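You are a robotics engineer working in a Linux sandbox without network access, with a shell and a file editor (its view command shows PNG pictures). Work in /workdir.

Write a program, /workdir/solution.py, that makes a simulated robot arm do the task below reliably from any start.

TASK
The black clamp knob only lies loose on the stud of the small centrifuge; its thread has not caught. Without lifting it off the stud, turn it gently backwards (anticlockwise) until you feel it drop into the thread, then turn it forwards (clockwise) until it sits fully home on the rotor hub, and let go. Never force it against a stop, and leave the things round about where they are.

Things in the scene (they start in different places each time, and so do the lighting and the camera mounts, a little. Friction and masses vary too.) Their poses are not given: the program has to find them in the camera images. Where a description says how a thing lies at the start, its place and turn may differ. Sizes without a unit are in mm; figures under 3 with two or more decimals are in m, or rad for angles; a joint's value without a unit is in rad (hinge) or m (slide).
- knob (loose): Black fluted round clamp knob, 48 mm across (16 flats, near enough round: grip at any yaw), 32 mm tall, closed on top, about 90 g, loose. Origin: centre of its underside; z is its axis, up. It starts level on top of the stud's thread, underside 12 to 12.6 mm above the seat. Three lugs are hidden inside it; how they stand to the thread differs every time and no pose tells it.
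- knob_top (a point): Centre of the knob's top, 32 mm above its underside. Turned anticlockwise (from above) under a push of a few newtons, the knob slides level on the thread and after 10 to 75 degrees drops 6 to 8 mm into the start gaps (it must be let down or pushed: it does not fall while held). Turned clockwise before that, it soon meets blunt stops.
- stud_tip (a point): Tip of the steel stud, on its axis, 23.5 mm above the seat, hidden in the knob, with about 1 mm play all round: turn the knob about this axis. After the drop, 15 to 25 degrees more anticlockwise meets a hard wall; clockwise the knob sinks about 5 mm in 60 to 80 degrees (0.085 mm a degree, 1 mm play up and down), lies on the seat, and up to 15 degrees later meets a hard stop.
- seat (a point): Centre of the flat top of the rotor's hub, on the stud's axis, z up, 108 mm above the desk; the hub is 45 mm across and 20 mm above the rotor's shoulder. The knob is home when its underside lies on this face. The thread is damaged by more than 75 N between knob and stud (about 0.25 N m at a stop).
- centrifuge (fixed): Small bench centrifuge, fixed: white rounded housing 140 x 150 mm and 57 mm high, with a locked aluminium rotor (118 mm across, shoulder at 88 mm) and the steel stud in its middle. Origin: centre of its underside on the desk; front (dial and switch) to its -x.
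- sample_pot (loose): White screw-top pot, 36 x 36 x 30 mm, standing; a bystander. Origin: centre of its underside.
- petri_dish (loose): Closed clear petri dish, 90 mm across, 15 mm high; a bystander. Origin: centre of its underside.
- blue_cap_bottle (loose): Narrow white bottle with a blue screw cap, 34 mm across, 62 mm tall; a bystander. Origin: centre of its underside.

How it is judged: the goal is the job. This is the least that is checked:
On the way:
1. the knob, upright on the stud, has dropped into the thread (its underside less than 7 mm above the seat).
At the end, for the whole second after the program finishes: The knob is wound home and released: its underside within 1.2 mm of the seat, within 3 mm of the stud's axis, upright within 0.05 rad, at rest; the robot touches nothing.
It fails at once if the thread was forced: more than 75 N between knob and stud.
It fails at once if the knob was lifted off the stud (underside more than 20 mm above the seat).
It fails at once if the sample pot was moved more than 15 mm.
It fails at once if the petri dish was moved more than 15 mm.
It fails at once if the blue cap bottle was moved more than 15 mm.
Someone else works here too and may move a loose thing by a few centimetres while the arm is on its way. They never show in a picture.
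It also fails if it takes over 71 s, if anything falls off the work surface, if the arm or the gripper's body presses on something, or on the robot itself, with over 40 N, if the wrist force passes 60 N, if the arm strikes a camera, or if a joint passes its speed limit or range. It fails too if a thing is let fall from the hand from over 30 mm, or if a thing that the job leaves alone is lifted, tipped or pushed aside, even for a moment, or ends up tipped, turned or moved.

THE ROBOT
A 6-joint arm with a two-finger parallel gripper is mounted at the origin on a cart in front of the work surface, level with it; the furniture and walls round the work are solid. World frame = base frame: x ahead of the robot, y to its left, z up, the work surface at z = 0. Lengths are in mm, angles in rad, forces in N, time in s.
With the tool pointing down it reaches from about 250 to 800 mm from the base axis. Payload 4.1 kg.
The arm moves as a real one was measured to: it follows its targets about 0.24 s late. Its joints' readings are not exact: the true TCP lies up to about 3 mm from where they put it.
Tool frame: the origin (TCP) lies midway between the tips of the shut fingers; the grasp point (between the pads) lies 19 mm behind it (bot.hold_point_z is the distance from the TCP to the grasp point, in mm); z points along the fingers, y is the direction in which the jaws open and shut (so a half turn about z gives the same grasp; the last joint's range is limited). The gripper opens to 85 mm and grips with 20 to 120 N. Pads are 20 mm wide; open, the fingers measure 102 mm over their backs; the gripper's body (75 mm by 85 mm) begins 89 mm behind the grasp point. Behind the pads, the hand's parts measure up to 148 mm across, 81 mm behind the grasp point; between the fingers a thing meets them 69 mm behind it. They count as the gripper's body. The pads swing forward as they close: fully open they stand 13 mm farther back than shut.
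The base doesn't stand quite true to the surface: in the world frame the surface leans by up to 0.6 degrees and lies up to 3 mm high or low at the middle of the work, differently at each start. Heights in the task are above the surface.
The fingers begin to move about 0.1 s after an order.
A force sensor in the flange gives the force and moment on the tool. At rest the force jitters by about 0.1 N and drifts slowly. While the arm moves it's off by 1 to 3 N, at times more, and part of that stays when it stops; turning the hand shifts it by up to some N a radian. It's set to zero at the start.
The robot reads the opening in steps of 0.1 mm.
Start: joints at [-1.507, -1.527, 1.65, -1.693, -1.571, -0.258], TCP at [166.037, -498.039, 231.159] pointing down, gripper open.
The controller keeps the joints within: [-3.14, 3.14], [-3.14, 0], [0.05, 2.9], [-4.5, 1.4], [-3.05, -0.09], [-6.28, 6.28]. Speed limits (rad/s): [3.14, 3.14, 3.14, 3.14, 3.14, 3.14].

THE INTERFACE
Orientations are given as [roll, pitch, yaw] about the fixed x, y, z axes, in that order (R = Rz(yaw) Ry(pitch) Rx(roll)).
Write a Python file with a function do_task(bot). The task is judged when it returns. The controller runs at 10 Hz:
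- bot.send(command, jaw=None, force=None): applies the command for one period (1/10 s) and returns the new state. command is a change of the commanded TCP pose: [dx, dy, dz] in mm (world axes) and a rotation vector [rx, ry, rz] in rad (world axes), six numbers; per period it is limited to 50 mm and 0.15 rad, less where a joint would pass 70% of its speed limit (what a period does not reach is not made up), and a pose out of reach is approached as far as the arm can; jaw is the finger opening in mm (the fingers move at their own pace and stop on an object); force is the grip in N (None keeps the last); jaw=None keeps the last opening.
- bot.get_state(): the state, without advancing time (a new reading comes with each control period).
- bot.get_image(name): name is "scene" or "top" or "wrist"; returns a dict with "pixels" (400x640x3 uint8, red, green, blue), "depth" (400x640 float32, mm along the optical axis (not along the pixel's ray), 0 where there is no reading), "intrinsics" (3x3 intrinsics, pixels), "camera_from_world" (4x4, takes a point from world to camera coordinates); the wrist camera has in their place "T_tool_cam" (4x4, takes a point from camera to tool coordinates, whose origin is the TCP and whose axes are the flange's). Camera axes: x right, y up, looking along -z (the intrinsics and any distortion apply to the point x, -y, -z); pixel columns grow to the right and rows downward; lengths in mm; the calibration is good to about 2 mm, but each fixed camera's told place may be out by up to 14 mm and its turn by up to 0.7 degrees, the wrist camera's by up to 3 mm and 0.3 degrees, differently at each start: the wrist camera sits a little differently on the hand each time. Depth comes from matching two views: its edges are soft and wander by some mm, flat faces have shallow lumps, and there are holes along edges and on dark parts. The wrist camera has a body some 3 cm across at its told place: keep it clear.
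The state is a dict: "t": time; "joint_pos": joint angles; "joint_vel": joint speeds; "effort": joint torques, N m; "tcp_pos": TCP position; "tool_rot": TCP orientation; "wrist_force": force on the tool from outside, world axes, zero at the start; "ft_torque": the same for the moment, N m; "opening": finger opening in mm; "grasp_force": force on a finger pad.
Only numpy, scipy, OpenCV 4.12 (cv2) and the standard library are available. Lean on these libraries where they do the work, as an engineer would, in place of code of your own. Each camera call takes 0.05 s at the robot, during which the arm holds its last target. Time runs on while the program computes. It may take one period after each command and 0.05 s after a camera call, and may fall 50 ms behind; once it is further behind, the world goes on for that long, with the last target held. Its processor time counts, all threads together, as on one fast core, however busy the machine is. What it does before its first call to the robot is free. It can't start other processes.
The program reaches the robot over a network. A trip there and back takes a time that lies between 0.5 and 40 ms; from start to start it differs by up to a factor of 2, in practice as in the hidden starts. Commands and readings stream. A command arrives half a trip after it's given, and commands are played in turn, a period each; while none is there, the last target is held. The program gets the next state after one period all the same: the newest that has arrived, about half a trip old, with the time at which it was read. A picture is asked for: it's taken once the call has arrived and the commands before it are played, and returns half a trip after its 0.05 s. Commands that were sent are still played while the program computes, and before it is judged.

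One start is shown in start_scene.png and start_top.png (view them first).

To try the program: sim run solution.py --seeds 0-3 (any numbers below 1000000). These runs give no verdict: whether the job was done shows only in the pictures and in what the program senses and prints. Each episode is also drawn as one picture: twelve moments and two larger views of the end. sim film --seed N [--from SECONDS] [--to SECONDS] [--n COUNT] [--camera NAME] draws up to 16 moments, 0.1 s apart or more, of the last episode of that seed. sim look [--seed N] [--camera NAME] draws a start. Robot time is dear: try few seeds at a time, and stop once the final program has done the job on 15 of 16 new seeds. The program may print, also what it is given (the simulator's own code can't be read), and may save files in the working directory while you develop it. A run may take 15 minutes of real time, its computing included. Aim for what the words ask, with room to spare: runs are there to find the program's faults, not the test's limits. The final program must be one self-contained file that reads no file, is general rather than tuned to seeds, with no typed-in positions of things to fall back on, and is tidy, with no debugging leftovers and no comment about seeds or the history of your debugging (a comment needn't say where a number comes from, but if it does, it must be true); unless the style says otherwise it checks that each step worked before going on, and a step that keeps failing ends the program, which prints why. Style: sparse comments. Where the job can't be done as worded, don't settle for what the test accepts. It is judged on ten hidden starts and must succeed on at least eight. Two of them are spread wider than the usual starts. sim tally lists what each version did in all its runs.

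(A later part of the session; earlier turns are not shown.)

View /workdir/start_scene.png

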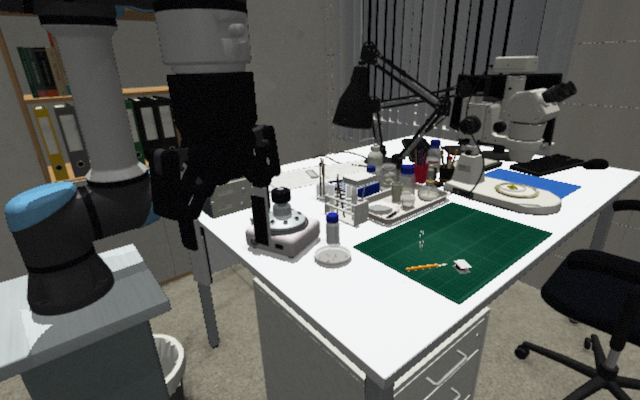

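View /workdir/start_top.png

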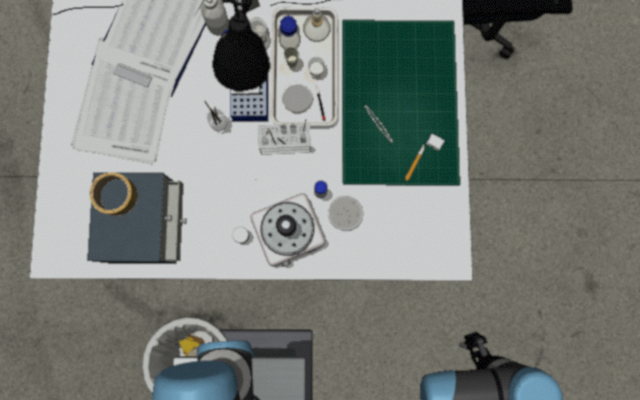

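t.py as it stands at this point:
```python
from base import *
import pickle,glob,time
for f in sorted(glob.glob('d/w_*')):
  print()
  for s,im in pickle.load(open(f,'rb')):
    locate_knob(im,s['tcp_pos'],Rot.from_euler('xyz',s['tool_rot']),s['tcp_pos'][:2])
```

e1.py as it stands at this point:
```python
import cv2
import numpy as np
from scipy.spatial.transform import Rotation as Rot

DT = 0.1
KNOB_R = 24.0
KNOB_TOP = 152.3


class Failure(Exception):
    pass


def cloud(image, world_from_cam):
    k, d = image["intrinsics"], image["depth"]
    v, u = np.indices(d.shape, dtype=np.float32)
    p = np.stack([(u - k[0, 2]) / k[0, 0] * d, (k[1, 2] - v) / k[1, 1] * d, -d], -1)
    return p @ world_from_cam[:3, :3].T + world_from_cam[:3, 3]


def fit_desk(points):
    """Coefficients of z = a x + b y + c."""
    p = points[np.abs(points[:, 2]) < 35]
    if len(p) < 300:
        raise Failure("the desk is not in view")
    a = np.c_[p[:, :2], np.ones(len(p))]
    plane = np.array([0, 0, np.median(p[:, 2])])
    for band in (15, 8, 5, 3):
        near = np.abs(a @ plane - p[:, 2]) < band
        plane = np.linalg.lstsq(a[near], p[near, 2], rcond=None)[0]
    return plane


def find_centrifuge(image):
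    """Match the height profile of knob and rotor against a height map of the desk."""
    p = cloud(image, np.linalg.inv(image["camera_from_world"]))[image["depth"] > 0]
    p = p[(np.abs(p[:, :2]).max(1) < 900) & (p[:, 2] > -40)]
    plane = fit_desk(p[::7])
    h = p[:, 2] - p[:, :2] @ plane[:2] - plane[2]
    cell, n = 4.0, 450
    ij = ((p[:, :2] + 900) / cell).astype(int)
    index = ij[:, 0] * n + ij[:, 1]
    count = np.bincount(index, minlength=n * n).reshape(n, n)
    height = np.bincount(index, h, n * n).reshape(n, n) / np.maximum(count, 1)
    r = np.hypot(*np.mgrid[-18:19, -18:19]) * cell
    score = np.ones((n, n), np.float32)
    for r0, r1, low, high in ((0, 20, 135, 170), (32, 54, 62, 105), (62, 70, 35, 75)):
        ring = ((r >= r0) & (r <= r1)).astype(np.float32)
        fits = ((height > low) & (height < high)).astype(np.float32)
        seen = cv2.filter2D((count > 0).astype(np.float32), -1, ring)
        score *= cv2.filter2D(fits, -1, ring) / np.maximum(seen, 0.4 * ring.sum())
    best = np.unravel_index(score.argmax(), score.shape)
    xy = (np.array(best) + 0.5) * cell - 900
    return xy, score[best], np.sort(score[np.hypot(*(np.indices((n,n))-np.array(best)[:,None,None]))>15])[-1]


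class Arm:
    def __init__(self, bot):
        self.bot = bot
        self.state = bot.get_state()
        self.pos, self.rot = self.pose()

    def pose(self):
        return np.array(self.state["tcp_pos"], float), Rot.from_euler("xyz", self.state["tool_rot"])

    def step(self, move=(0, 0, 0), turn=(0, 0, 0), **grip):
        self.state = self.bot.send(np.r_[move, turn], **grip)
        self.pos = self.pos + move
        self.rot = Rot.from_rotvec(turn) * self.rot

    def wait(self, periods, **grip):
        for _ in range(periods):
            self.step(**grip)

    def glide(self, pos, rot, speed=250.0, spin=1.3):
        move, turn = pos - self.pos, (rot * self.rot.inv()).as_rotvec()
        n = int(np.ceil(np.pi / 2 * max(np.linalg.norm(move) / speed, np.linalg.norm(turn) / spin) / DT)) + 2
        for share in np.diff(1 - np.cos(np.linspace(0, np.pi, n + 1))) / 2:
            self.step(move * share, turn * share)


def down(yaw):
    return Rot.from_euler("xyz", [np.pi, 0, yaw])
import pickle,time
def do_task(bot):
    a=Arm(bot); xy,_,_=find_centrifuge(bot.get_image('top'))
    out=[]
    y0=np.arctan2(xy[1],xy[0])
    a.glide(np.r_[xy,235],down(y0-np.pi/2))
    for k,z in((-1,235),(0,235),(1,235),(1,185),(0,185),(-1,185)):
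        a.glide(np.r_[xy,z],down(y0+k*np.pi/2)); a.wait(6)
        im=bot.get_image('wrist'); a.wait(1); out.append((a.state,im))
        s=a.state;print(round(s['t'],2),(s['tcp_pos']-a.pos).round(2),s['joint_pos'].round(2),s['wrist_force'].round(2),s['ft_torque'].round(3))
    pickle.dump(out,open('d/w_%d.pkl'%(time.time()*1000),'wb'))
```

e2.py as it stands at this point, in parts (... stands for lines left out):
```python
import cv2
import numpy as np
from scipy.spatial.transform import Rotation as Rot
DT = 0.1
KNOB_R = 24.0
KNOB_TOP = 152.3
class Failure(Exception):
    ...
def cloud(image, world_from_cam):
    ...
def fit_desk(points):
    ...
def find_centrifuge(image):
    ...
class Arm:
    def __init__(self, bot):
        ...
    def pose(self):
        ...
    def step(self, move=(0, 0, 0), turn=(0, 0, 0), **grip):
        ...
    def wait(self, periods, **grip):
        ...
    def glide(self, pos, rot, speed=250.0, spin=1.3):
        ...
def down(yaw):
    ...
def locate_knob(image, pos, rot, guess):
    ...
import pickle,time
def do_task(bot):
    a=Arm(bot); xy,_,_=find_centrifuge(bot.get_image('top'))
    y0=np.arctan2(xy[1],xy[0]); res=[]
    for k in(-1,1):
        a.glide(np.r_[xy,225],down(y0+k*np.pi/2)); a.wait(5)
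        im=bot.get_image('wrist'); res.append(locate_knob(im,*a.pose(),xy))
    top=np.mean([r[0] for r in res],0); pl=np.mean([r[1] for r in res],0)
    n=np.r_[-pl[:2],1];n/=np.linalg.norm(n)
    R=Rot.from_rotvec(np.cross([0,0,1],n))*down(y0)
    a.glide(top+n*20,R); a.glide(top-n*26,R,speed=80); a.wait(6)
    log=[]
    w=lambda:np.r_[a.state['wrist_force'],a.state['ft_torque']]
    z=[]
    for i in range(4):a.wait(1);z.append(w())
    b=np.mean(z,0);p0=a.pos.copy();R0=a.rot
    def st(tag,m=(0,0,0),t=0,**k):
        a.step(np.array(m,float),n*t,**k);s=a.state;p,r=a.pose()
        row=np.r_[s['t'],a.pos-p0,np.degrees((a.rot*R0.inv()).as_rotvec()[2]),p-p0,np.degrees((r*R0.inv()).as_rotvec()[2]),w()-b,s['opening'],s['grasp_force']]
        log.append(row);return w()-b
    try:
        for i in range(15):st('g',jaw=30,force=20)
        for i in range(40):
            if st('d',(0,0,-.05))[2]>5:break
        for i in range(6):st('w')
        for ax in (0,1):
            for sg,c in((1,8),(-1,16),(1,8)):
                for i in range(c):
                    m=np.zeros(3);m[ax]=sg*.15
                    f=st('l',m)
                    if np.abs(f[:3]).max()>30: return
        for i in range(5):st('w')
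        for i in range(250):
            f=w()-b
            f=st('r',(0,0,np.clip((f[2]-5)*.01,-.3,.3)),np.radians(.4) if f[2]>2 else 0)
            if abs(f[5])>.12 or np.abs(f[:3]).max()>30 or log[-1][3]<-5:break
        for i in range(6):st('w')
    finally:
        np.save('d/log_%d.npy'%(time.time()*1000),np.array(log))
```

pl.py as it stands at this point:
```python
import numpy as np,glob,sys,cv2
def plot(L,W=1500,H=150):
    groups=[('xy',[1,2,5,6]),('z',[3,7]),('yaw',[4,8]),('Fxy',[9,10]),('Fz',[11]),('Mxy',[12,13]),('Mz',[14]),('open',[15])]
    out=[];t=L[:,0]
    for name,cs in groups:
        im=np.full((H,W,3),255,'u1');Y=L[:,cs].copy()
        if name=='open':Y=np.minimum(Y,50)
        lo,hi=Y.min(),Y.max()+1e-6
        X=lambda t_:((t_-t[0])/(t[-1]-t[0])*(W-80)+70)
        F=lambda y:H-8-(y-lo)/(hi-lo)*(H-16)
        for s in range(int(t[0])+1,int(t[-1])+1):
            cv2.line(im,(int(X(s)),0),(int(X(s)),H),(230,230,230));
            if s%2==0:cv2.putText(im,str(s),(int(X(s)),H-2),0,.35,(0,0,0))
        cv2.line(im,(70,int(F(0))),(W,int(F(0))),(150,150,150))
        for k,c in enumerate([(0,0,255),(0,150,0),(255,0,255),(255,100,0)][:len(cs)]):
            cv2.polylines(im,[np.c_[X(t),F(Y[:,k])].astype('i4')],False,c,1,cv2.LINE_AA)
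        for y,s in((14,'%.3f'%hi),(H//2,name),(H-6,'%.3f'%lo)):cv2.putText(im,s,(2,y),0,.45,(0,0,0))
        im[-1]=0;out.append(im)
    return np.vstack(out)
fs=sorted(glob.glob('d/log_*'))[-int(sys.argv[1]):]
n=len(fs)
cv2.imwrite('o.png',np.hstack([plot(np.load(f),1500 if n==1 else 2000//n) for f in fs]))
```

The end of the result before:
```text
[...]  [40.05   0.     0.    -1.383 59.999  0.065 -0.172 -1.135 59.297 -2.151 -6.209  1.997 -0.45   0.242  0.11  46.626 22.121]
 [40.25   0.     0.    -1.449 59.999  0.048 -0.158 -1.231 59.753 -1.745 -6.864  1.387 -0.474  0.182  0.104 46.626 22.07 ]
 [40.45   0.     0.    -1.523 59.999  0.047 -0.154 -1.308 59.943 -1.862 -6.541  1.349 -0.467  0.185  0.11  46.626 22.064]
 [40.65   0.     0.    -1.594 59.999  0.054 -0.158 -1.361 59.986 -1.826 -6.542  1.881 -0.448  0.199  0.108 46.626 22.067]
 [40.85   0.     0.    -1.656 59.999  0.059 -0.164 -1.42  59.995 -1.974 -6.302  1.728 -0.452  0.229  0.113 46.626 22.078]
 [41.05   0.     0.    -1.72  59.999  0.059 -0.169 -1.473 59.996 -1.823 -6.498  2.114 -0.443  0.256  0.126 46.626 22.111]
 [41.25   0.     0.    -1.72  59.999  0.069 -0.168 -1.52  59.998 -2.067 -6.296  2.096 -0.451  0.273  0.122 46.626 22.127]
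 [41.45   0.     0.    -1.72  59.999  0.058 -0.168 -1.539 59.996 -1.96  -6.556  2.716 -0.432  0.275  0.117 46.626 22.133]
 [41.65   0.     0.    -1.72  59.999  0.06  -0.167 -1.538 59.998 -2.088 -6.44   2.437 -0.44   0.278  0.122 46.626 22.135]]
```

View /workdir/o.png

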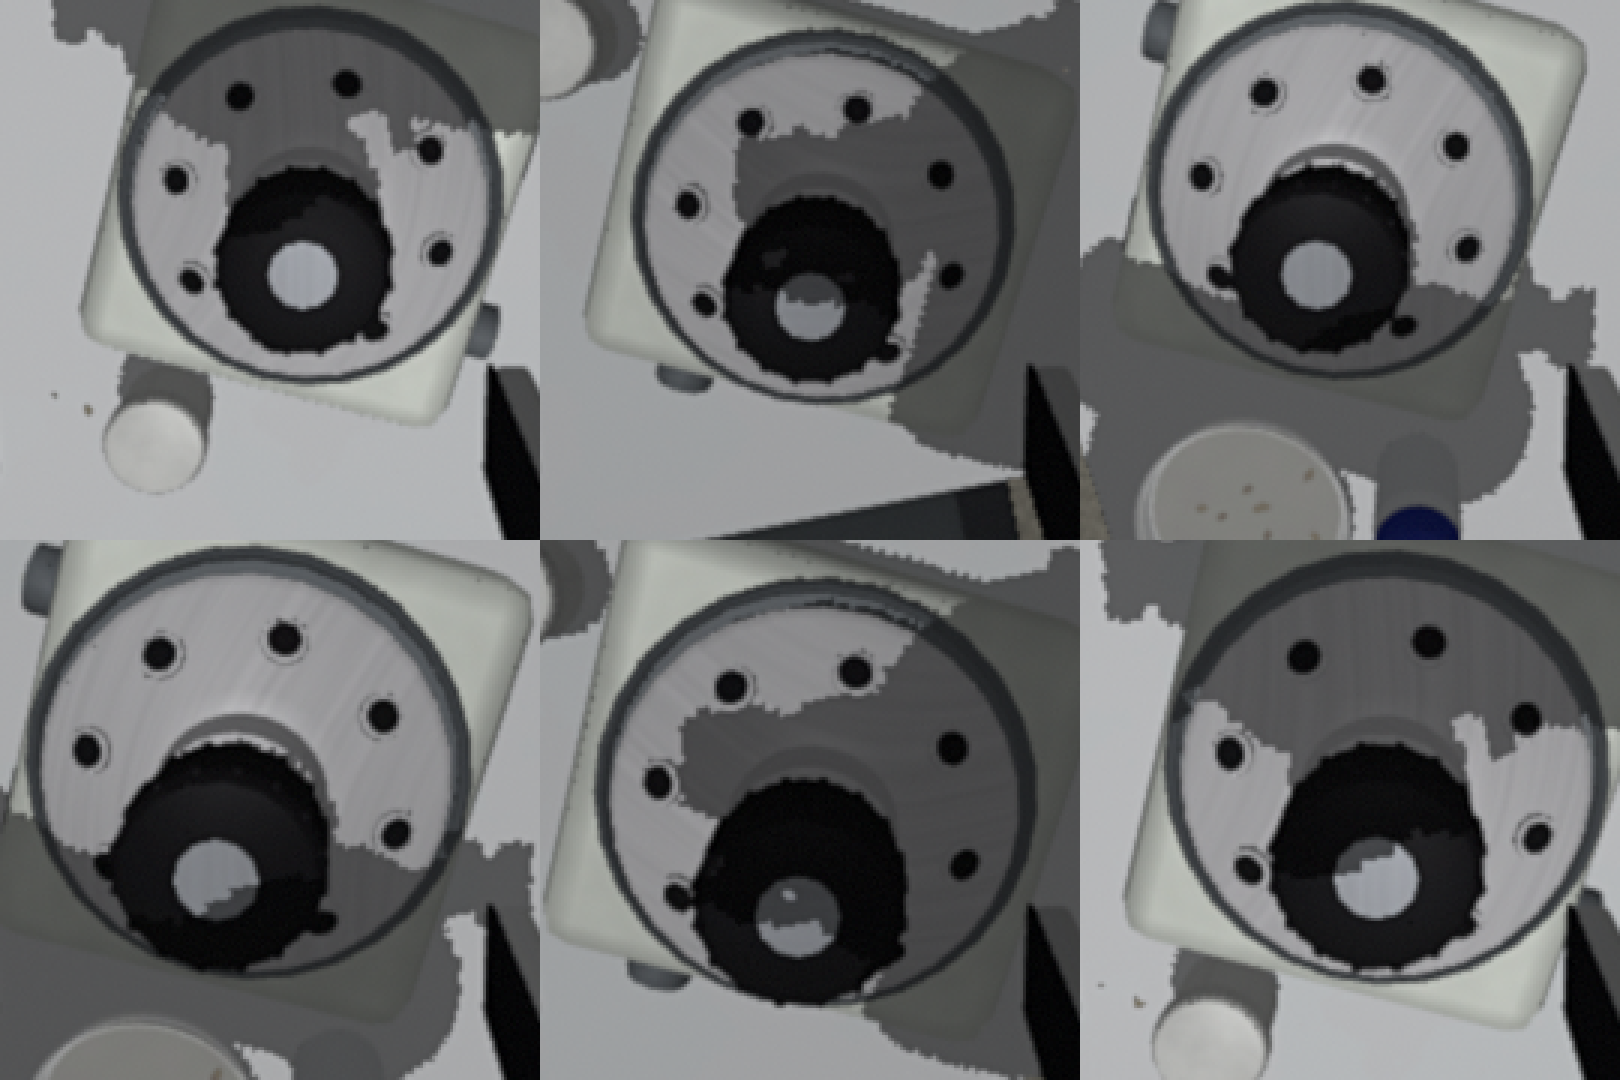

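```bash
cd /workdir; cat > solution.py <<'E'
"""Find the thread of the centrifuge's clamp knob by feel and wind the knob home.

Units: mm, N, N m; turns of the knob are in degrees, anticlockwise from above.
"""
from collections import deque

import cv2
import numpy as np
from scipy.ndimage import map_coordinates
from scipy.optimize import least_squares
from scipy.spatial.transform import Rotation

DT = 0.1
TIME_LIMIT = 66.0

KNOB_WIDTH = 48.0
KNOB_TOP = 152.3       # above the desk, before the drop
INLAY_RADIUS = 9.0     # pale disc in the knob's top
PITCH = 0.085          # mm a degree
TRAVEL = (12.0, 12.6)  # from the top of the thread down to the seat

HOVER = 70.0           # TCP above the knob's top for pictures
GRIP_DEPTH = 26.0      # TCP below the knob's top
GRIP_FORCE = 20.0
PUSH = 4.0
SENSOR_LEVER = 0.25    # m, force sensor to knob
STOP_TORQUE = 0.06
MAX_FORCE = 25.0


class Failure(Exception):
    pass


def cloud(intrinsics, depth, world_from_cam):
    (fx, _, cx), (_, fy, cy) = intrinsics[:2]
    v, u = np.indices(depth.shape)
    points = np.stack([(u - cx) / fx * depth, (cy - v) / fy * depth, -depth], -1)
    return points[depth > 0] @ world_from_cam[:3, :3].T + world_from_cam[:3, 3]


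def project(intrinsics, points, world_from_cam):
    """Pixel rows and columns of world points."""
    (fx, _, cx), (_, fy, cy) = intrinsics[:2]
    x, y, z = np.moveaxis((points - world_from_cam[:3, 3]) @ world_from_cam[:3, :3], -1, 0)
    return cy + fy * y / z, cx - fx * x / z


def fit_desk(points):
    """The slope (dz/dx, dz/dy) of the desk and every point's height above it."""
    low = points[np.abs(points[:, 2]) < 35][::11]
    if len(low) < 300:
        raise Failure("the desk is not in view")
    terms = np.c_[low[:, :2], np.ones(len(low))]
    plane = np.array([0, 0, np.median(low[:, 2])])
    for band in (15, 8, 5, 3):
        near = np.abs(terms @ plane - low[:, 2]) < band
        plane = np.linalg.lstsq(terms[near], low[near, 2], rcond=None)[0]
    return plane[:2], points[:, 2] - points[:, :2] @ plane[:2] - plane[2]


def find_centrifuge(image):
    """Rough centre of the knob's top: matches knob, rotor and housing in a height map."""
    reach, cell = 900, 4
    n = 2 * reach // cell
    points = cloud(image["intrinsics"], image["depth"], np.linalg.inv(image["camera_from_world"]))
    points = points[(np.abs(points[:, :2]).max(1) < reach) & (points[:, 2] > -40)]
    _, heights = fit_desk(points)
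    index = ((points[:, :2] + reach) // cell).astype(int) @ [n, 1]
    count = np.bincount(index, minlength=n * n).reshape(n, n)
    height = np.bincount(index, heights, n * n).reshape(n, n) / np.maximum(count, 1)
    radius = np.hypot(*np.mgrid[-18:19, -18:19]) * cell
    score = np.ones((n, n))
    for inner, outer, low, high in ((0, 20, 135, 170), (32, 54, 62, 105), (62, 70, 35, 75)):
        ring = np.float32((radius >= inner) & (radius <= outer))
        fitting = cv2.filter2D(np.float32((height > low) & (height < high)), -1, ring)
        seen = cv2.filter2D(np.float32(count > 0), -1, ring)
        score *= fitting / np.maximum(seen, 0.4 * ring.sum())
    if score.max() < 0.3:
        return None
    best = np.array(np.unravel_index(score.argmax(), score.shape))
    return np.r_[(best + 0.5) * cell - reach, KNOB_TOP]


def locate_knob(image, world_from_tool, guess):
    """Centre of the knob's top, from the rim of its inlay, and the desk's slope."""
    camera = world_from_tool @ image["T_tool_cam"]
    points = cloud(image["intrinsics"], image["depth"], camera)
    slope, heights = fit_desk(points)
    near = np.linalg.norm(points[:, :2] - guess[:2], axis=1) < 65
    knob = points[near & (heights > KNOB_TOP - 20) & (heights < KNOB_TOP + 10)]
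    if len(knob) < 400:
        return None
    top = knob[knob[:, 2] > np.percentile(knob[:, 2], 75) - 3]
    centre = top.mean(0)
    centre[2] = np.median(top[np.linalg.norm(top[:, :2] - centre[:2], axis=1) < 17, 2])

    # On a log scale the inlay's rim is a larger step than the edge of a shadow.
    grey = np.log(image["pixels"].mean(-1) + 5)
    angles = np.linspace(0, 2 * np.pi, 48, endpoint=False)
    spokes = np.c_[np.cos(angles), np.sin(angles), np.zeros_like(angles)]
    for window in (7, 3):
        radii = INLAY_RADIUS + np.arange(-window, window, 0.2)
        samples = centre + spokes[:, None] * radii[:, None]
        profile = map_coordinates(grey, project(image["intrinsics"], samples, camera), order=1)
        edge = radii[3 + np.argmax(profile[:, :-6] - profile[:, 6:], axis=1)]
        rim = (centre + spokes * edge[:, None])[:, :2]
        fit = least_squares(lambda c: np.linalg.norm(rim - c[:2], axis=1) - c[2],
                            np.r_[centre[:2], INLAY_RADIUS], loss="soft_l1", f_scale=0.3)
        centre[:2] = fit.x[:2]
    if abs(fit.x[2] - INLAY_RADIUS) > 1.5 or np.median(np.abs(fit.fun)) > 0.5:
        return None
    return centre, slope


def pointing_down(yaw):
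    return Rotation.from_euler("xyz", [np.pi, 0, yaw])


class Arm:
    """Keeps track of the commanded pose, which the robot does not report."""

    def __init__(self, bot):
        self.bot = bot
        self.state = bot.get_state()
        self.target_pos, self.target_rot = self.pos, self.rot

    @property
    def pos(self):
        return np.array(self.state["tcp_pos"], float)

    @property
    def rot(self):
        return Rotation.from_euler("xyz", self.state["tool_rot"])

    @property
    def wrench(self):
        return np.r_[self.state["wrist_force"], self.state["ft_torque"]]

    def step(self, move=(0, 0, 0), turn=(0, 0, 0), **grip):
        self.state = self.bot.send(np.r_[move, turn], **grip)
        self.target_pos = self.target_pos + move
        self.target_rot = Rotation.from_rotvec(turn) * self.target_rot

    def wait(self, periods, **grip):
        """Hold still; returns the mean wrench of the last few periods."""
        readings = []
        for _ in range(periods):
            self.step(**grip)
            readings.append(self.wrench)
        return np.mean(readings[-3:], axis=0)

    def glide(self, pos, rot, speed=300.0, spin=1.4, guard=None):
        move, turn = pos - self.target_pos, (rot * self.target_rot.inv()).as_rotvec()
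        duration = np.pi / 2 * max(np.linalg.norm(move) / speed, np.linalg.norm(turn) / spin)
        start = self.wrench[:3]
        for share in np.diff(-np.cos(np.linspace(0, np.pi, int(duration / DT) + 4))) / 2:
            self.step(move * share, turn * share)
            if guard and np.linalg.norm(self.wrench[:3] - start) > guard:
                raise Failure("the hand met something on its way")

    def settle(self):
        """Come to rest at the target; returns the wrench there."""
        wrench = self.wait(6)
        if np.linalg.norm(self.pos - self.target_pos) > 2:
            raise Failure("the arm did not reach its target")
        return wrench

    def look(self, guess):
        tool = np.eye(4)
        tool[:3, :3], tool[:3, 3] = self.rot.as_matrix(), self.pos
        for _ in range(3):
            found = locate_knob(self.bot.get_image("wrist"), tool, guess)
            if found is not None:
                return found
        raise Failure("the wrist camera cannot make out the knob")


class Hold:
    """The knob in the hand, under a light push and free to centre itself on the stud.

    The arm is springy, so a target kept a little below the measured height
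    follows the knob down, yet pushes with a few newtons at most.
    """

    def __init__(self, arm, axis, bias):
        self.arm, self.axis, self.bias = arm, axis, bias
        self.start_rot = arm.rot
        self.start_height = arm.pos @ axis
        self.torques = deque([self.load[5]] * 15, maxlen=15)
        self.lead = 0.4

    @property
    def angle(self):
        return np.degrees((self.arm.rot * self.start_rot.inv()).as_rotvec() @ self.axis)

    @property
    def depth(self):
        return self.start_height - self.arm.pos @ self.axis

    @property
    def load(self):
        return self.arm.wrench - self.bias(np.radians(self.angle))

    @property
    def torque_rise(self):
        return self.load[5] - np.median(self.torques)

    def step(self, rate=0.0, sink=0.0):
        """One period, turning at `rate` deg/s and ready to sink at `sink` mm/s."""
        arm, load = self.arm, self.load
        if np.linalg.norm(load[:3]) > MAX_FORCE:
            raise Failure("too much force on the knob")
        if arm.state["t"] > TIME_LIMIT:
            raise Failure("out of time")
        self.torques.append(load[5])
        # The moments tell the side force with less drift than the force readings do.
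        side = np.array([-load[4], load[3], 0]) / SENSOR_LEVER
        side -= np.clip(side, -0.6, 0.6)
        down = self.lead + 0.3 * sink - (arm.pos - arm.target_pos) @ self.axis
        arm.step(np.clip(0.04 * side, -0.15, 0.15) - down * self.axis, np.radians(rate * DT) * self.axis)

    def press(self):
        """Set the lead that gives the wanted push, and take this height as depth zero."""
        for _ in range(12):
            self.step()
            self.lead = np.clip(self.lead + 0.015 * (PUSH - self.load[2]), 0.2, 0.9)
        if self.load[2] < PUSH / 2:
            raise Failure("the knob does not rest on the thread")
        self.start_height = self.arm.pos @ self.axis

    def back_off(self, direction):
        for _ in range(2):
            self.step(12 * direction)


def survey(arm):
    """The knob's top, its axis, the grip's orientation and the wrenches either side of it."""
    for _ in range(3):
        guess = find_centrifuge(arm.bot.get_image("top"))
        if guess is not None:
            break
    else:
        raise Failure("the centrifuge is not in the top view")
    yaw = np.arctan2(guess[1], guess[0])
    # Two views half a turn apart cancel the error in the camera's mount.
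    views, wrenches = [], []
    for side in (-1, 1):
        arm.glide(guess + [0, 0, HOVER], pointing_down(yaw + side * np.pi / 2))
        wrenches.append(arm.settle())
        views.append(arm.look(guess))
    centres, slopes = zip(*views)
    if np.linalg.norm(centres[0] - centres[1]) > 12:
        raise Failure("the two views of the knob disagree")
    axis = np.r_[-np.mean(slopes, axis=0), 1]
    axis /= np.linalg.norm(axis)
    rot = Rotation.from_rotvec(np.cross([0, 0, 1], axis)) * pointing_down(yaw)
    return np.mean(centres, axis=0), axis, rot, wrenches


def grasp(arm, top, axis, rot, wrenches):
    arm.glide(top + 15 * axis, rot)
    arm.glide(top - GRIP_DEPTH * axis, rot, speed=70, guard=12)
    zero = arm.settle()
    left, right = wrenches

    def bias(angle):
        return zero + (right - left) / 2 * np.sin(angle) + ((right + left) / 2 - zero) * (1 - np.cos(angle))

    arm.wait(7, jaw=KNOB_WIDTH - 15, force=GRIP_FORCE)
    if abs(arm.state["opening"] - KNOB_WIDTH) > 3 or arm.state["grasp_force"] < GRIP_FORCE / 2:
        raise Failure("the fingers did not close on the knob")
    hold = Hold(arm, axis, bias)
    hold.press()
    return hold


def find_thread(hold):
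    while hold.depth < 0.4:
        if hold.angle > 100 or hold.torque_rise < -STOP_TORQUE:
            raise Failure("the knob did not drop into the thread")
        hold.step(6)
    edge = hold.angle
    depths = deque([hold.depth] * 5, maxlen=5)
    blocked = False
    while True:
        sinking = hold.depth - depths[0] > 0.1
        if hold.depth > 5.5 and not sinking:
            break
        if hold.torque_rise < -STOP_TORQUE and hold.load[5] < -STOP_TORQUE/2:
            blocked = True
        room = 6 if sinking else 14
        turning = hold.angle < edge + room and not blocked
        if not sinking and not turning:
            raise Failure("the knob stuck part way into the thread")
        hold.step(4 * turning, sink=1)
        depths.append(hold.depth)
    print(f"dropped {hold.depth:.1f} mm after {edge:.0f} degrees, now {hold.angle:.0f}")


def wind_home(hold):
    start = hold.angle
    track = deque(maxlen=10)
    while True:
        track.append((hold.angle, hold.depth))
        near_seat = hold.depth > TRAVEL[0] - 1
        turned, sunk = np.abs(np.subtract(track[-1], track[0]))
        if near_seat and sunk < 0.3 * PITCH * turned:
            break
        if hold.torque_rise > STOP_TORQUE:
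            hold.back_off(1)
            print('stop')
            if near_seat:
                break
            raise Failure("the knob met a stop before the seat")
        if start - hold.angle > 120:
            raise Failure("the knob turns without reaching the seat")
        rate = 3 if near_seat else 8
        hold.step(-rate, sink=PITCH * rate)
    for _ in range(4):
        hold.step()
    print(f"seated {hold.depth:.1f} mm down after {start - hold.angle:.0f} degrees")


def release(arm):
    arm.glide(arm.pos, arm.target_rot)
    arm.wait(7, jaw=85)
    arm.glide(arm.target_pos + [0, 0, GRIP_DEPTH + HOVER - 12], arm.target_rot, speed=150)


def do_task(bot):
    arm = Arm(bot)
    try:
        top, axis, rot, wrenches = survey(arm)
        try:
            hold = grasp(arm, top, axis, rot, wrenches)
            find_thread(hold)
            wind_home(hold)
        finally:
            release(arm)
        arm.settle()
        sunk = top[2] - arm.look(top)[0][2]
        if not TRAVEL[0] - 1 < sunk < TRAVEL[1] + 1:
            raise Failure(f"the camera sees the knob {sunk:.1f} mm lower, which is not home")
        print(f"done: the camera sees the knob {sunk:.1f} mm lower")
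    except Failure as failure:
        print(f"stopped: {failure}")
E
cat > devtail.py <<'E'

import time as _t
_log=[]
_hs=Hold.step
def _step(self,*a,**k):
    _hs(self,*a,**k);A=self.arm
    if not _log: self.p0=A.target_pos.copy()
    _log.append(np.r_[A.state['t'],A.target_pos-self.p0,np.degrees((A.target_rot*self.start_rot.inv()).as_rotvec()[2]),A.pos-self.p0,self.angle,self.load,A.state['opening'],self.torque_rise,self.lead])
Hold.step=_step
_do=do_task
def do_task(bot):
    try:_do(bot)
    finally:
        if _log:
            L=np.array(_log);n='d/log_%d.npy'%(_t.time()*1000);np.save(n,L)
            print(n,'Mz',L[:,14].min().round(3),L[:,14].max().round(3),'rise',L[:,16].min().round(3),L[:,16].max().round(3),'Fz',L[:,11].max().round(1),'Mxy',np.abs(L[:,12:14]).max().round(2),'lead',L[-1,17].round(2),'open',L[[0,-1],15])
E
cat > t.py <<'E'
from solution import *
import pickle,glob,time
for f in sorted(glob.glob('d/cap_*')):
    s,im=pickle.load(open(f,'rb'));print(find_centrifuge(im['top']))
for f in sorted(glob.glob('d/w_*')):
  print()
  for s,im in pickle.load(open(f,'rb')):
    T=np.eye(4);T[:3,:3]=Rotation.from_euler('xyz',s['tool_rot']).as_matrix();T[:3,3]=s['tcp_pos']
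    print(locate_knob(im,T,s['tcp_pos']))
E
python3 t.py && cat solution.py devtail.py > dev.py && sim run dev.py --seeds 0-1; python3 pl.py 2
```

View /workdir/o.png

```text
[490.  -62.  152.3]
[ 482.  -146.   152.3]
[ 462.  -150.   152.3]
[ 486.  -110.   152.3]

(array([497.67531507, -77.94381265, 151.67485041]), array([-0.00402167,  0.00109402]))
(array([495.19056352, -76.78568381, 151.5704795 ]), array([-0.00336524,  0.00257797]))
(array([493.9981984 , -79.43422814, 151.59558592]), array([-0.00519747, -0.0008124 ]))
(array([494.04125468, -79.69388086, 151.4223679 ]), array([-0.0050282 , -0.00053586]))
(array([495.05315978, -77.07755032, 151.53785549]), array([-0.00396858,  0.0026942 ]))
(array([497.69130354, -78.05827177, 151.56523517]), array([-0.00406813,  0.0021873 ]))

(array([ 477.17113281, -106.4841205 ,  155.15670249]), array([0.00839084, 0.00399315]))
(array([ 476.13845966, -108.64323887,  155.21691662]), array([0.0050371 , 0.01190811]))
(array([ 478.12162313, -109.63491493,  155.22819932]), array([0.00087736, 0.00586823]))
(array([ 478.31625577, -109.94419372,  155.04264983]), array([0.00085918, 0.00543359]))
(array([ 475.98838645, -109.08460961,  155.20125637]), array([0.00459227, 0.01210277]))
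(array([ 476.92886723, -106.70829193,  155.13469544]), array([0.00970965, 0.00409591]))
seed 0: ran (43.28 s, 0.28 s of it while the program computed)
  peaks (forces smoothed over 0.04 s; joint_speed as a share of its limit): {'wrist_N': 7.67, 'joint_speed': 0.41}
  printed:
    dropped 6.4 mm after 60 degrees, now 67
    seated 11.9 mm down after 68 degrees
    done: the camera sees the knob 12.2 mm lower
    d/log_1799218093409.npy Mz -0.045 0.033 rise -0.035 0.034 Fz 7.5 Mxy 0.41 lead 0.28 open [46.626 46.626]
seed 1: ran (36.83 s, 0.31 s of it while the program computed)
  peaks (forces smoothed over 0.04 s; joint_speed as a share of its limit): {'wrist_N': 42.45, 'joint_speed': 0.41}
  printed:
    dropped 6.4 mm after 37 degrees, now 44
    stopped: too much force on the knob
    d/log_1799218086636.npy Mz -0.059 0.017 rise -0.05 0.024 Fz 7.7 Mxy 7.33 lead 0.32 open [47.082 47.082]
seed 0 drawn, picture: /workdir/pics/film_9_0.png
seed 1 drawn, picture: /workdir/pics/film_9_1.png
2 run
Traceback (most recent call last):
  File "/workdir/pl.py", line 22, in <module>
    cv2.imwrite('o.png',np.hstack([plot(np.load(f),1500 if n==1 else 2000//n) for f in fs]))
                                   ~~~~^^^^^^^^^^^^^^^^^^^^^^^^^^^^^^^^^^^^^^
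  File "/workdir/pl.py", line 14, in plot
    cv2.line(im,(70,int(F(0))),(W,int(F(0))),(150,150,150))
    ~~~~~~~~^^^^^^^^^^^^^^^^^^^^^^^^^^^^^^^^^^^^^^^^^^^^^^^
cv2.error: OpenCV(4.12.0) :-1: error: (-5:Bad argument) in function 'line'
> Overload resolution failed:
>  - Can't parse 'pt1'. Sequence item with index 1 has a wrong type
>  - Can't parse 'pt1'. Sequence item with index 1 has a wrong type
```

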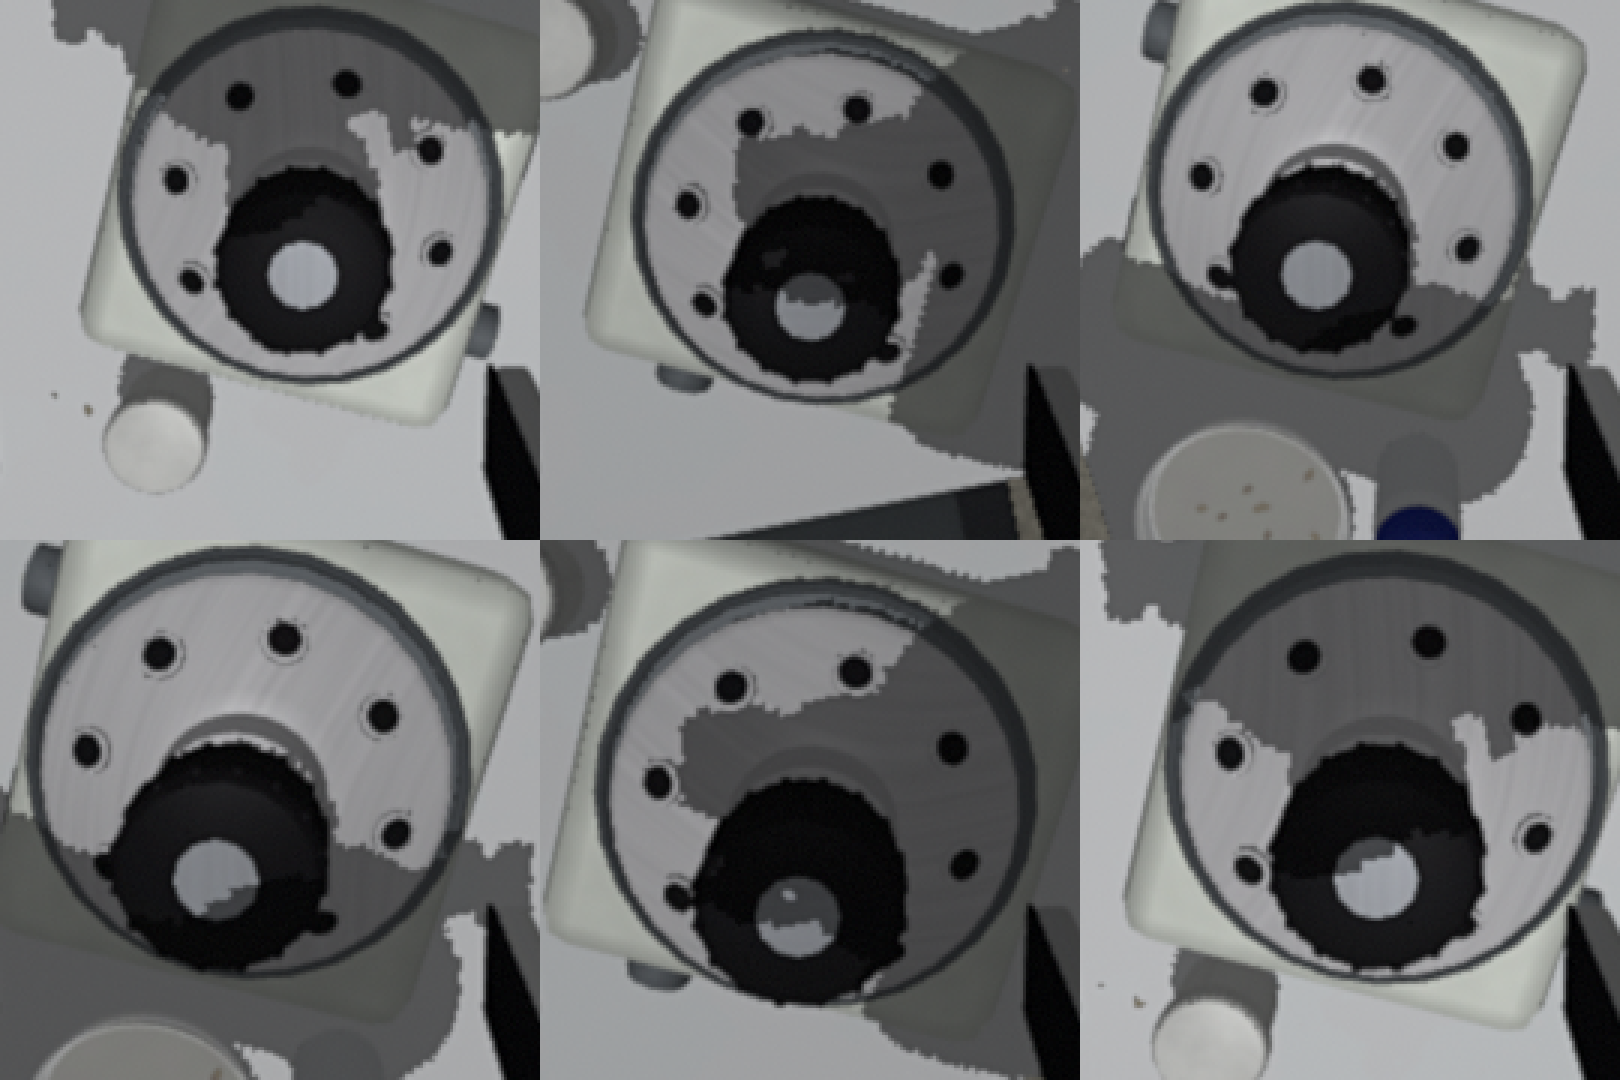

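```bash
cd /workdir; sed -i "s/Y.max()+1e-6/Y.max()+1e-2/; s/('open',\[15\])/('rise',[16])/" pl.py; python3 pl.py 2
```

View /workdir/o.png

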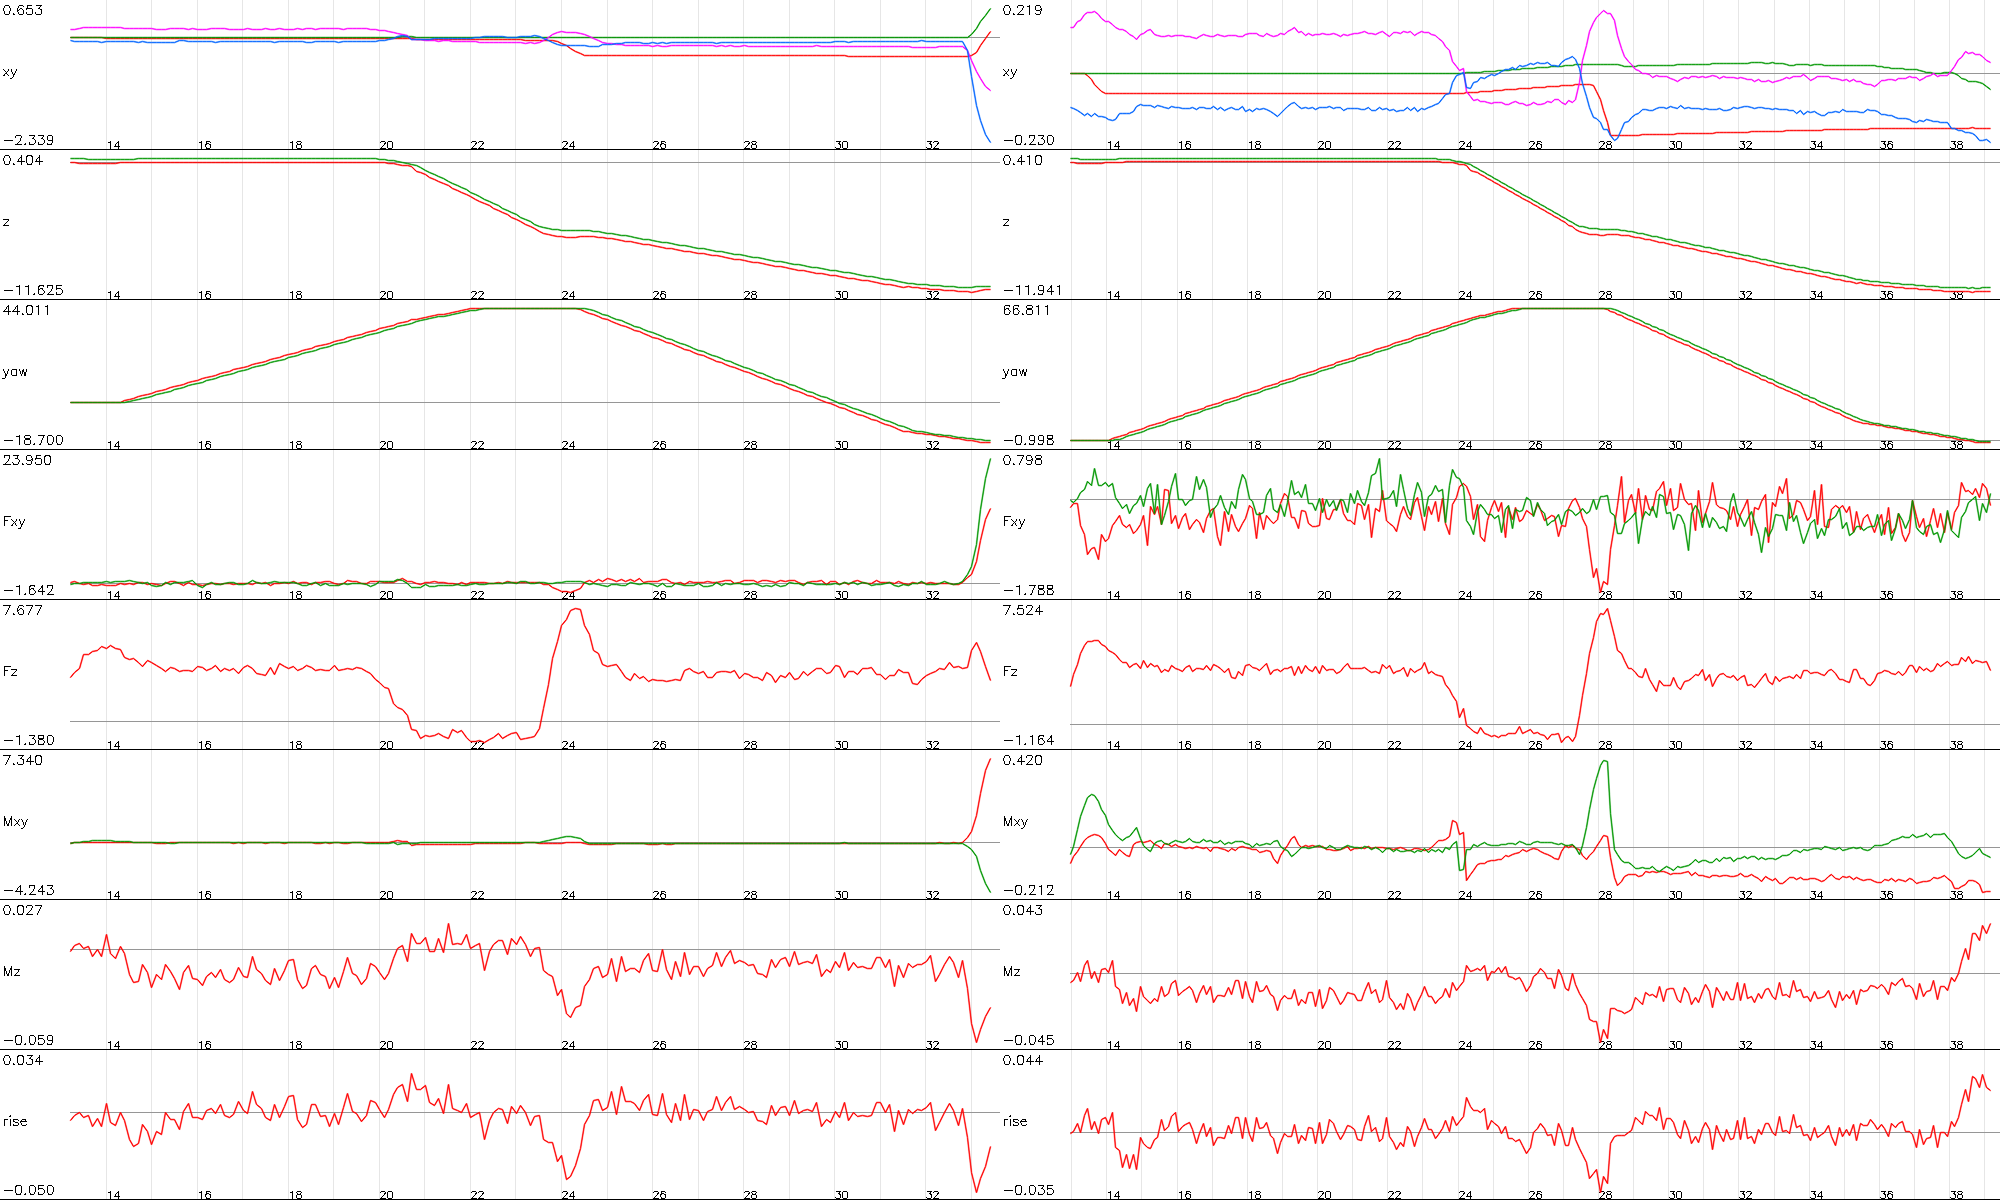

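```bash
cd /workdir; python3 - <<'E'
import numpy as np,glob
np.set_printoptions(suppress=True,linewidth=200,precision=3)
L=np.load(sorted(glob.glob('d/log_*'))[-2]);print(L[-22:])
L=np.load(sorted(glob.glob('d/log_*'))[-1]);print(L[-22:])
E
sim film --seed 1 --from 32 --to 36 --n 9
```

View /workdir/pics/film_9_1.png

```text
[[ 31.308  -0.422   0.003 -11.063 -12.     -0.218  -0.096 -10.615 -10.055   0.045  -0.413   3.088  -0.023  -0.012  -0.023  47.082  -0.012   0.318]
 [ 31.408  -0.423   0.003 -11.136 -12.8    -0.218  -0.098 -10.686 -10.856   0.394  -0.5     3.49   -0.027  -0.026  -0.01   47.082   0.001   0.318]
 [ 31.508  -0.423   0.003 -11.207 -13.6    -0.211  -0.094 -10.76  -11.655  -0.064  -0.206   3.308  -0.028  -0.022  -0.018  47.082  -0.008   0.318]
 [ 31.608  -0.423   0.003 -11.153 -13.9    -0.21   -0.093 -10.82  -12.447  -0.124  -0.32    3.346  -0.023  -0.029  -0.009  47.082   0.002   0.318]
 [ 31.708  -0.423   0.003 -11.213 -14.2    -0.223  -0.093 -10.872 -13.11    0.085   0.022   2.598  -0.023  -0.041  -0.011  47.082  -0.001   0.318]
 [ 31.808  -0.423   0.003 -11.265 -14.5    -0.23   -0.09  -10.909 -13.602  -0.037  -0.074   2.498  -0.025  -0.054  -0.01   47.082   0.002   0.318]
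 [ 31.908  -0.423   0.003 -11.303 -14.8    -0.231  -0.079 -10.952 -13.994   0.236   0.285   2.853  -0.024  -0.039  -0.01   47.082   0.001   0.318]
 [ 32.008  -0.424   0.003 -11.345 -15.1    -0.224  -0.089 -10.98  -14.337  -0.002  -0.134   3.086  -0.011  -0.039  -0.008  47.082   0.003   0.318]
 [ 32.108  -0.424   0.003 -11.374 -15.4    -0.225  -0.086 -11.023 -14.656   0.128  -0.148   3.231  -0.014  -0.024  -0.004  47.082   0.006   0.318]
 [ 32.208  -0.424   0.003 -11.416 -15.7    -0.225  -0.093 -11.048 -14.965  -0.083  -0.143   3.381  -0.016  -0.018  -0.021  47.082  -0.011   0.318]
 [ 32.308  -0.424   0.003 -11.441 -16.     -0.213  -0.098 -11.07  -15.268   0.001  -0.004   3.569  -0.006  -0.016  -0.016  47.082  -0.006   0.318]
 [ 32.408  -0.424   0.003 -11.463 -16.3    -0.21   -0.105 -11.104 -15.57   -0.051   0.29    3.523  -0.012  -0.008  -0.009  47.082   0.      0.318]
 [ 32.508  -0.424   0.003 -11.497 -16.6    -0.2    -0.093 -11.123 -15.87   -0.025  -0.07    3.96   -0.024  -0.008  -0.004  47.082   0.005   0.318]
 [ 32.608  -0.424   0.003 -11.517 -16.9    -0.197  -0.101 -11.144 -16.17   -0.148  -0.122   3.622  -0.007  -0.01   -0.008  47.082   0.001   0.318]
 [ 32.708  -0.425   0.003 -11.537 -17.2    -0.205  -0.095 -11.182 -16.47   -0.303  -0.034   3.731  -0.009  -0.007  -0.018  47.082  -0.008   0.318]
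 [ 32.808  -0.425   0.003 -11.575 -17.5    -0.215  -0.104 -11.213 -16.769   0.262   0.329   3.563   0.036  -0.032  -0.007  47.082   0.003   0.318]
 [ 32.908  -0.425   0.003 -11.607 -17.8    -0.298  -0.303 -11.231 -17.035   1.182   1.635   3.684   0.486  -0.305  -0.025  47.082  -0.016   0.318]
 [ 33.008  -0.4     0.057 -11.625 -18.1    -0.515  -0.87  -11.212 -17.265   1.717   3.322   4.832   1.002  -0.567  -0.047  47.082  -0.038   0.318]
 [ 33.108  -0.333   0.193 -11.607 -18.4    -0.755  -1.525 -11.133 -17.469   4.18    7.455   5.338   2.356  -1.215  -0.059  47.082  -0.05    0.318]
 [ 33.208  -0.183   0.343 -11.529 -18.7    -0.928  -1.856 -11.124 -17.642   8.154  14.124   4.718   4.303  -2.376  -0.051  47.082  -0.041   0.318]
 [ 33.308  -0.032   0.493 -11.445 -18.7    -1.098  -2.165 -11.122 -17.803  12.235  20.052   3.699   6.223  -3.546  -0.043  47.082  -0.033   0.318]
 [ 33.408   0.118   0.643 -11.444 -18.7    -1.196  -2.339 -11.113 -17.915  14.37   23.94    2.758   7.33   -4.243  -0.037  47.082  -0.021   0.318]]
[[ 37.05   -0.185   0.012 -11.653   4.102  -0.015  -0.164 -11.319   4.851  -0.34   -0.549   3.354  -0.173   0.044  -0.018  46.626  -0.009   0.285]
 [ 37.15   -0.185   0.009 -11.681   3.802  -0.024  -0.159 -11.361   4.552  -0.544  -0.618   3.762  -0.168   0.048  -0.007  46.626   0.002   0.285]
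 [ 37.25   -0.184   0.006 -11.722   3.502  -0.018  -0.163 -11.371   4.252  -0.366  -0.686   3.494  -0.163   0.054  -0.015  46.626  -0.007   0.285]
 [ 37.35   -0.184   0.004 -11.733   3.202  -0.009  -0.156 -11.395   3.953  -0.713  -0.521   3.626  -0.161   0.065  -0.012  46.626  -0.004   0.285]
 [ 37.45   -0.184   0.002 -11.756   2.902  -0.006  -0.158 -11.415   3.653  -0.412  -0.479   3.436  -0.16    0.046  -0.012  46.626  -0.003   0.285]
 [ 37.55   -0.184   0.001 -11.777   2.602  -0.002  -0.163 -11.441   3.353  -0.174  -0.669   3.46   -0.144   0.058  -0.005  46.626   0.004   0.285]
 [ 37.65   -0.184   0.001 -11.803   2.302  -0.009  -0.163 -11.474   3.053  -0.54   -0.643   3.949  -0.147   0.059  -0.018  46.626  -0.009   0.285]
 [ 37.75   -0.184   0.001 -11.836   2.002  -0.008  -0.164 -11.49    2.753  -0.282  -0.831   3.703  -0.143   0.058  -0.009  46.626  -0.      0.285]
 [ 37.85   -0.184   0.001 -11.852   1.702  -0.008  -0.166 -11.518   2.453  -0.631  -0.587   3.924  -0.133   0.062  -0.009  46.626  -0.      0.285]
 [ 37.95   -0.184   0.001 -11.879   1.402  -0.008  -0.166 -11.538   2.152  -0.25   -0.22    4.082  -0.151   0.046  -0.011  46.626  -0.002   0.285]
 [ 38.05   -0.184   0.001 -11.9     1.102   0.01   -0.184 -11.548   1.852  -0.576  -0.609   3.783  -0.163   0.028  -0.003  46.626   0.006   0.285]
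 [ 38.15   -0.184  -0.001 -11.91    0.802   0.023  -0.185 -11.556   1.553  -0.251  -0.659   3.875  -0.198   0.005  -0.005  46.626   0.004   0.285]
 [ 38.25   -0.183  -0.008 -11.918   0.502   0.045  -0.193 -11.558   1.254  -0.12   -0.728   3.857  -0.197  -0.032   0.     46.626   0.009   0.285]
 [ 38.35   -0.183  -0.016 -11.92    0.202   0.053  -0.193 -11.568   0.954   0.317  -0.355   4.293  -0.188  -0.044   0.008  46.626   0.017   0.285]
 [ 38.45   -0.183  -0.022 -11.93   -0.098   0.072  -0.2   -11.564   0.655   0.143  -0.238   4.053  -0.179  -0.056   0.016  46.626   0.025   0.285]
 [ 38.55   -0.183  -0.026 -11.926  -0.398   0.066  -0.198 -11.579   0.356   0.175  -0.054   4.347  -0.156  -0.05    0.009  46.626   0.018   0.285]
 [ 38.65   -0.183  -0.027 -11.941  -0.698   0.071  -0.201 -11.568   0.056   0.095  -0.01    3.946  -0.156  -0.041   0.026  46.626   0.033   0.285]
 [ 38.75   -0.183  -0.028 -11.93   -0.998   0.065  -0.208 -11.577  -0.244   0.212   0.057   4.115  -0.16   -0.027   0.026  46.626   0.032   0.285]
 [ 38.85   -0.184  -0.03  -11.862  -0.998   0.065  -0.225 -11.577  -0.543   0.045  -0.402   4.067  -0.177  -0.007   0.022  46.626   0.026   0.285]
 [ 38.95   -0.184  -0.035 -11.862  -0.998   0.057  -0.225 -11.572  -0.768   0.304  -0.081   4.002  -0.212  -0.031   0.031  46.626   0.034   0.285]
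 [ 39.05   -0.184  -0.045 -11.857  -0.998   0.044  -0.222 -11.567  -0.891   0.212  -0.246   4.053  -0.211  -0.041   0.026  46.626   0.026   0.285]
 [ 39.15   -0.184  -0.054 -11.852  -0.998   0.035  -0.23  -11.562  -0.951  -0.113   0.121   3.474  -0.211  -0.05    0.033  46.626   0.025   0.285]]
picture: /workdir/pics/part_0_1.png
```

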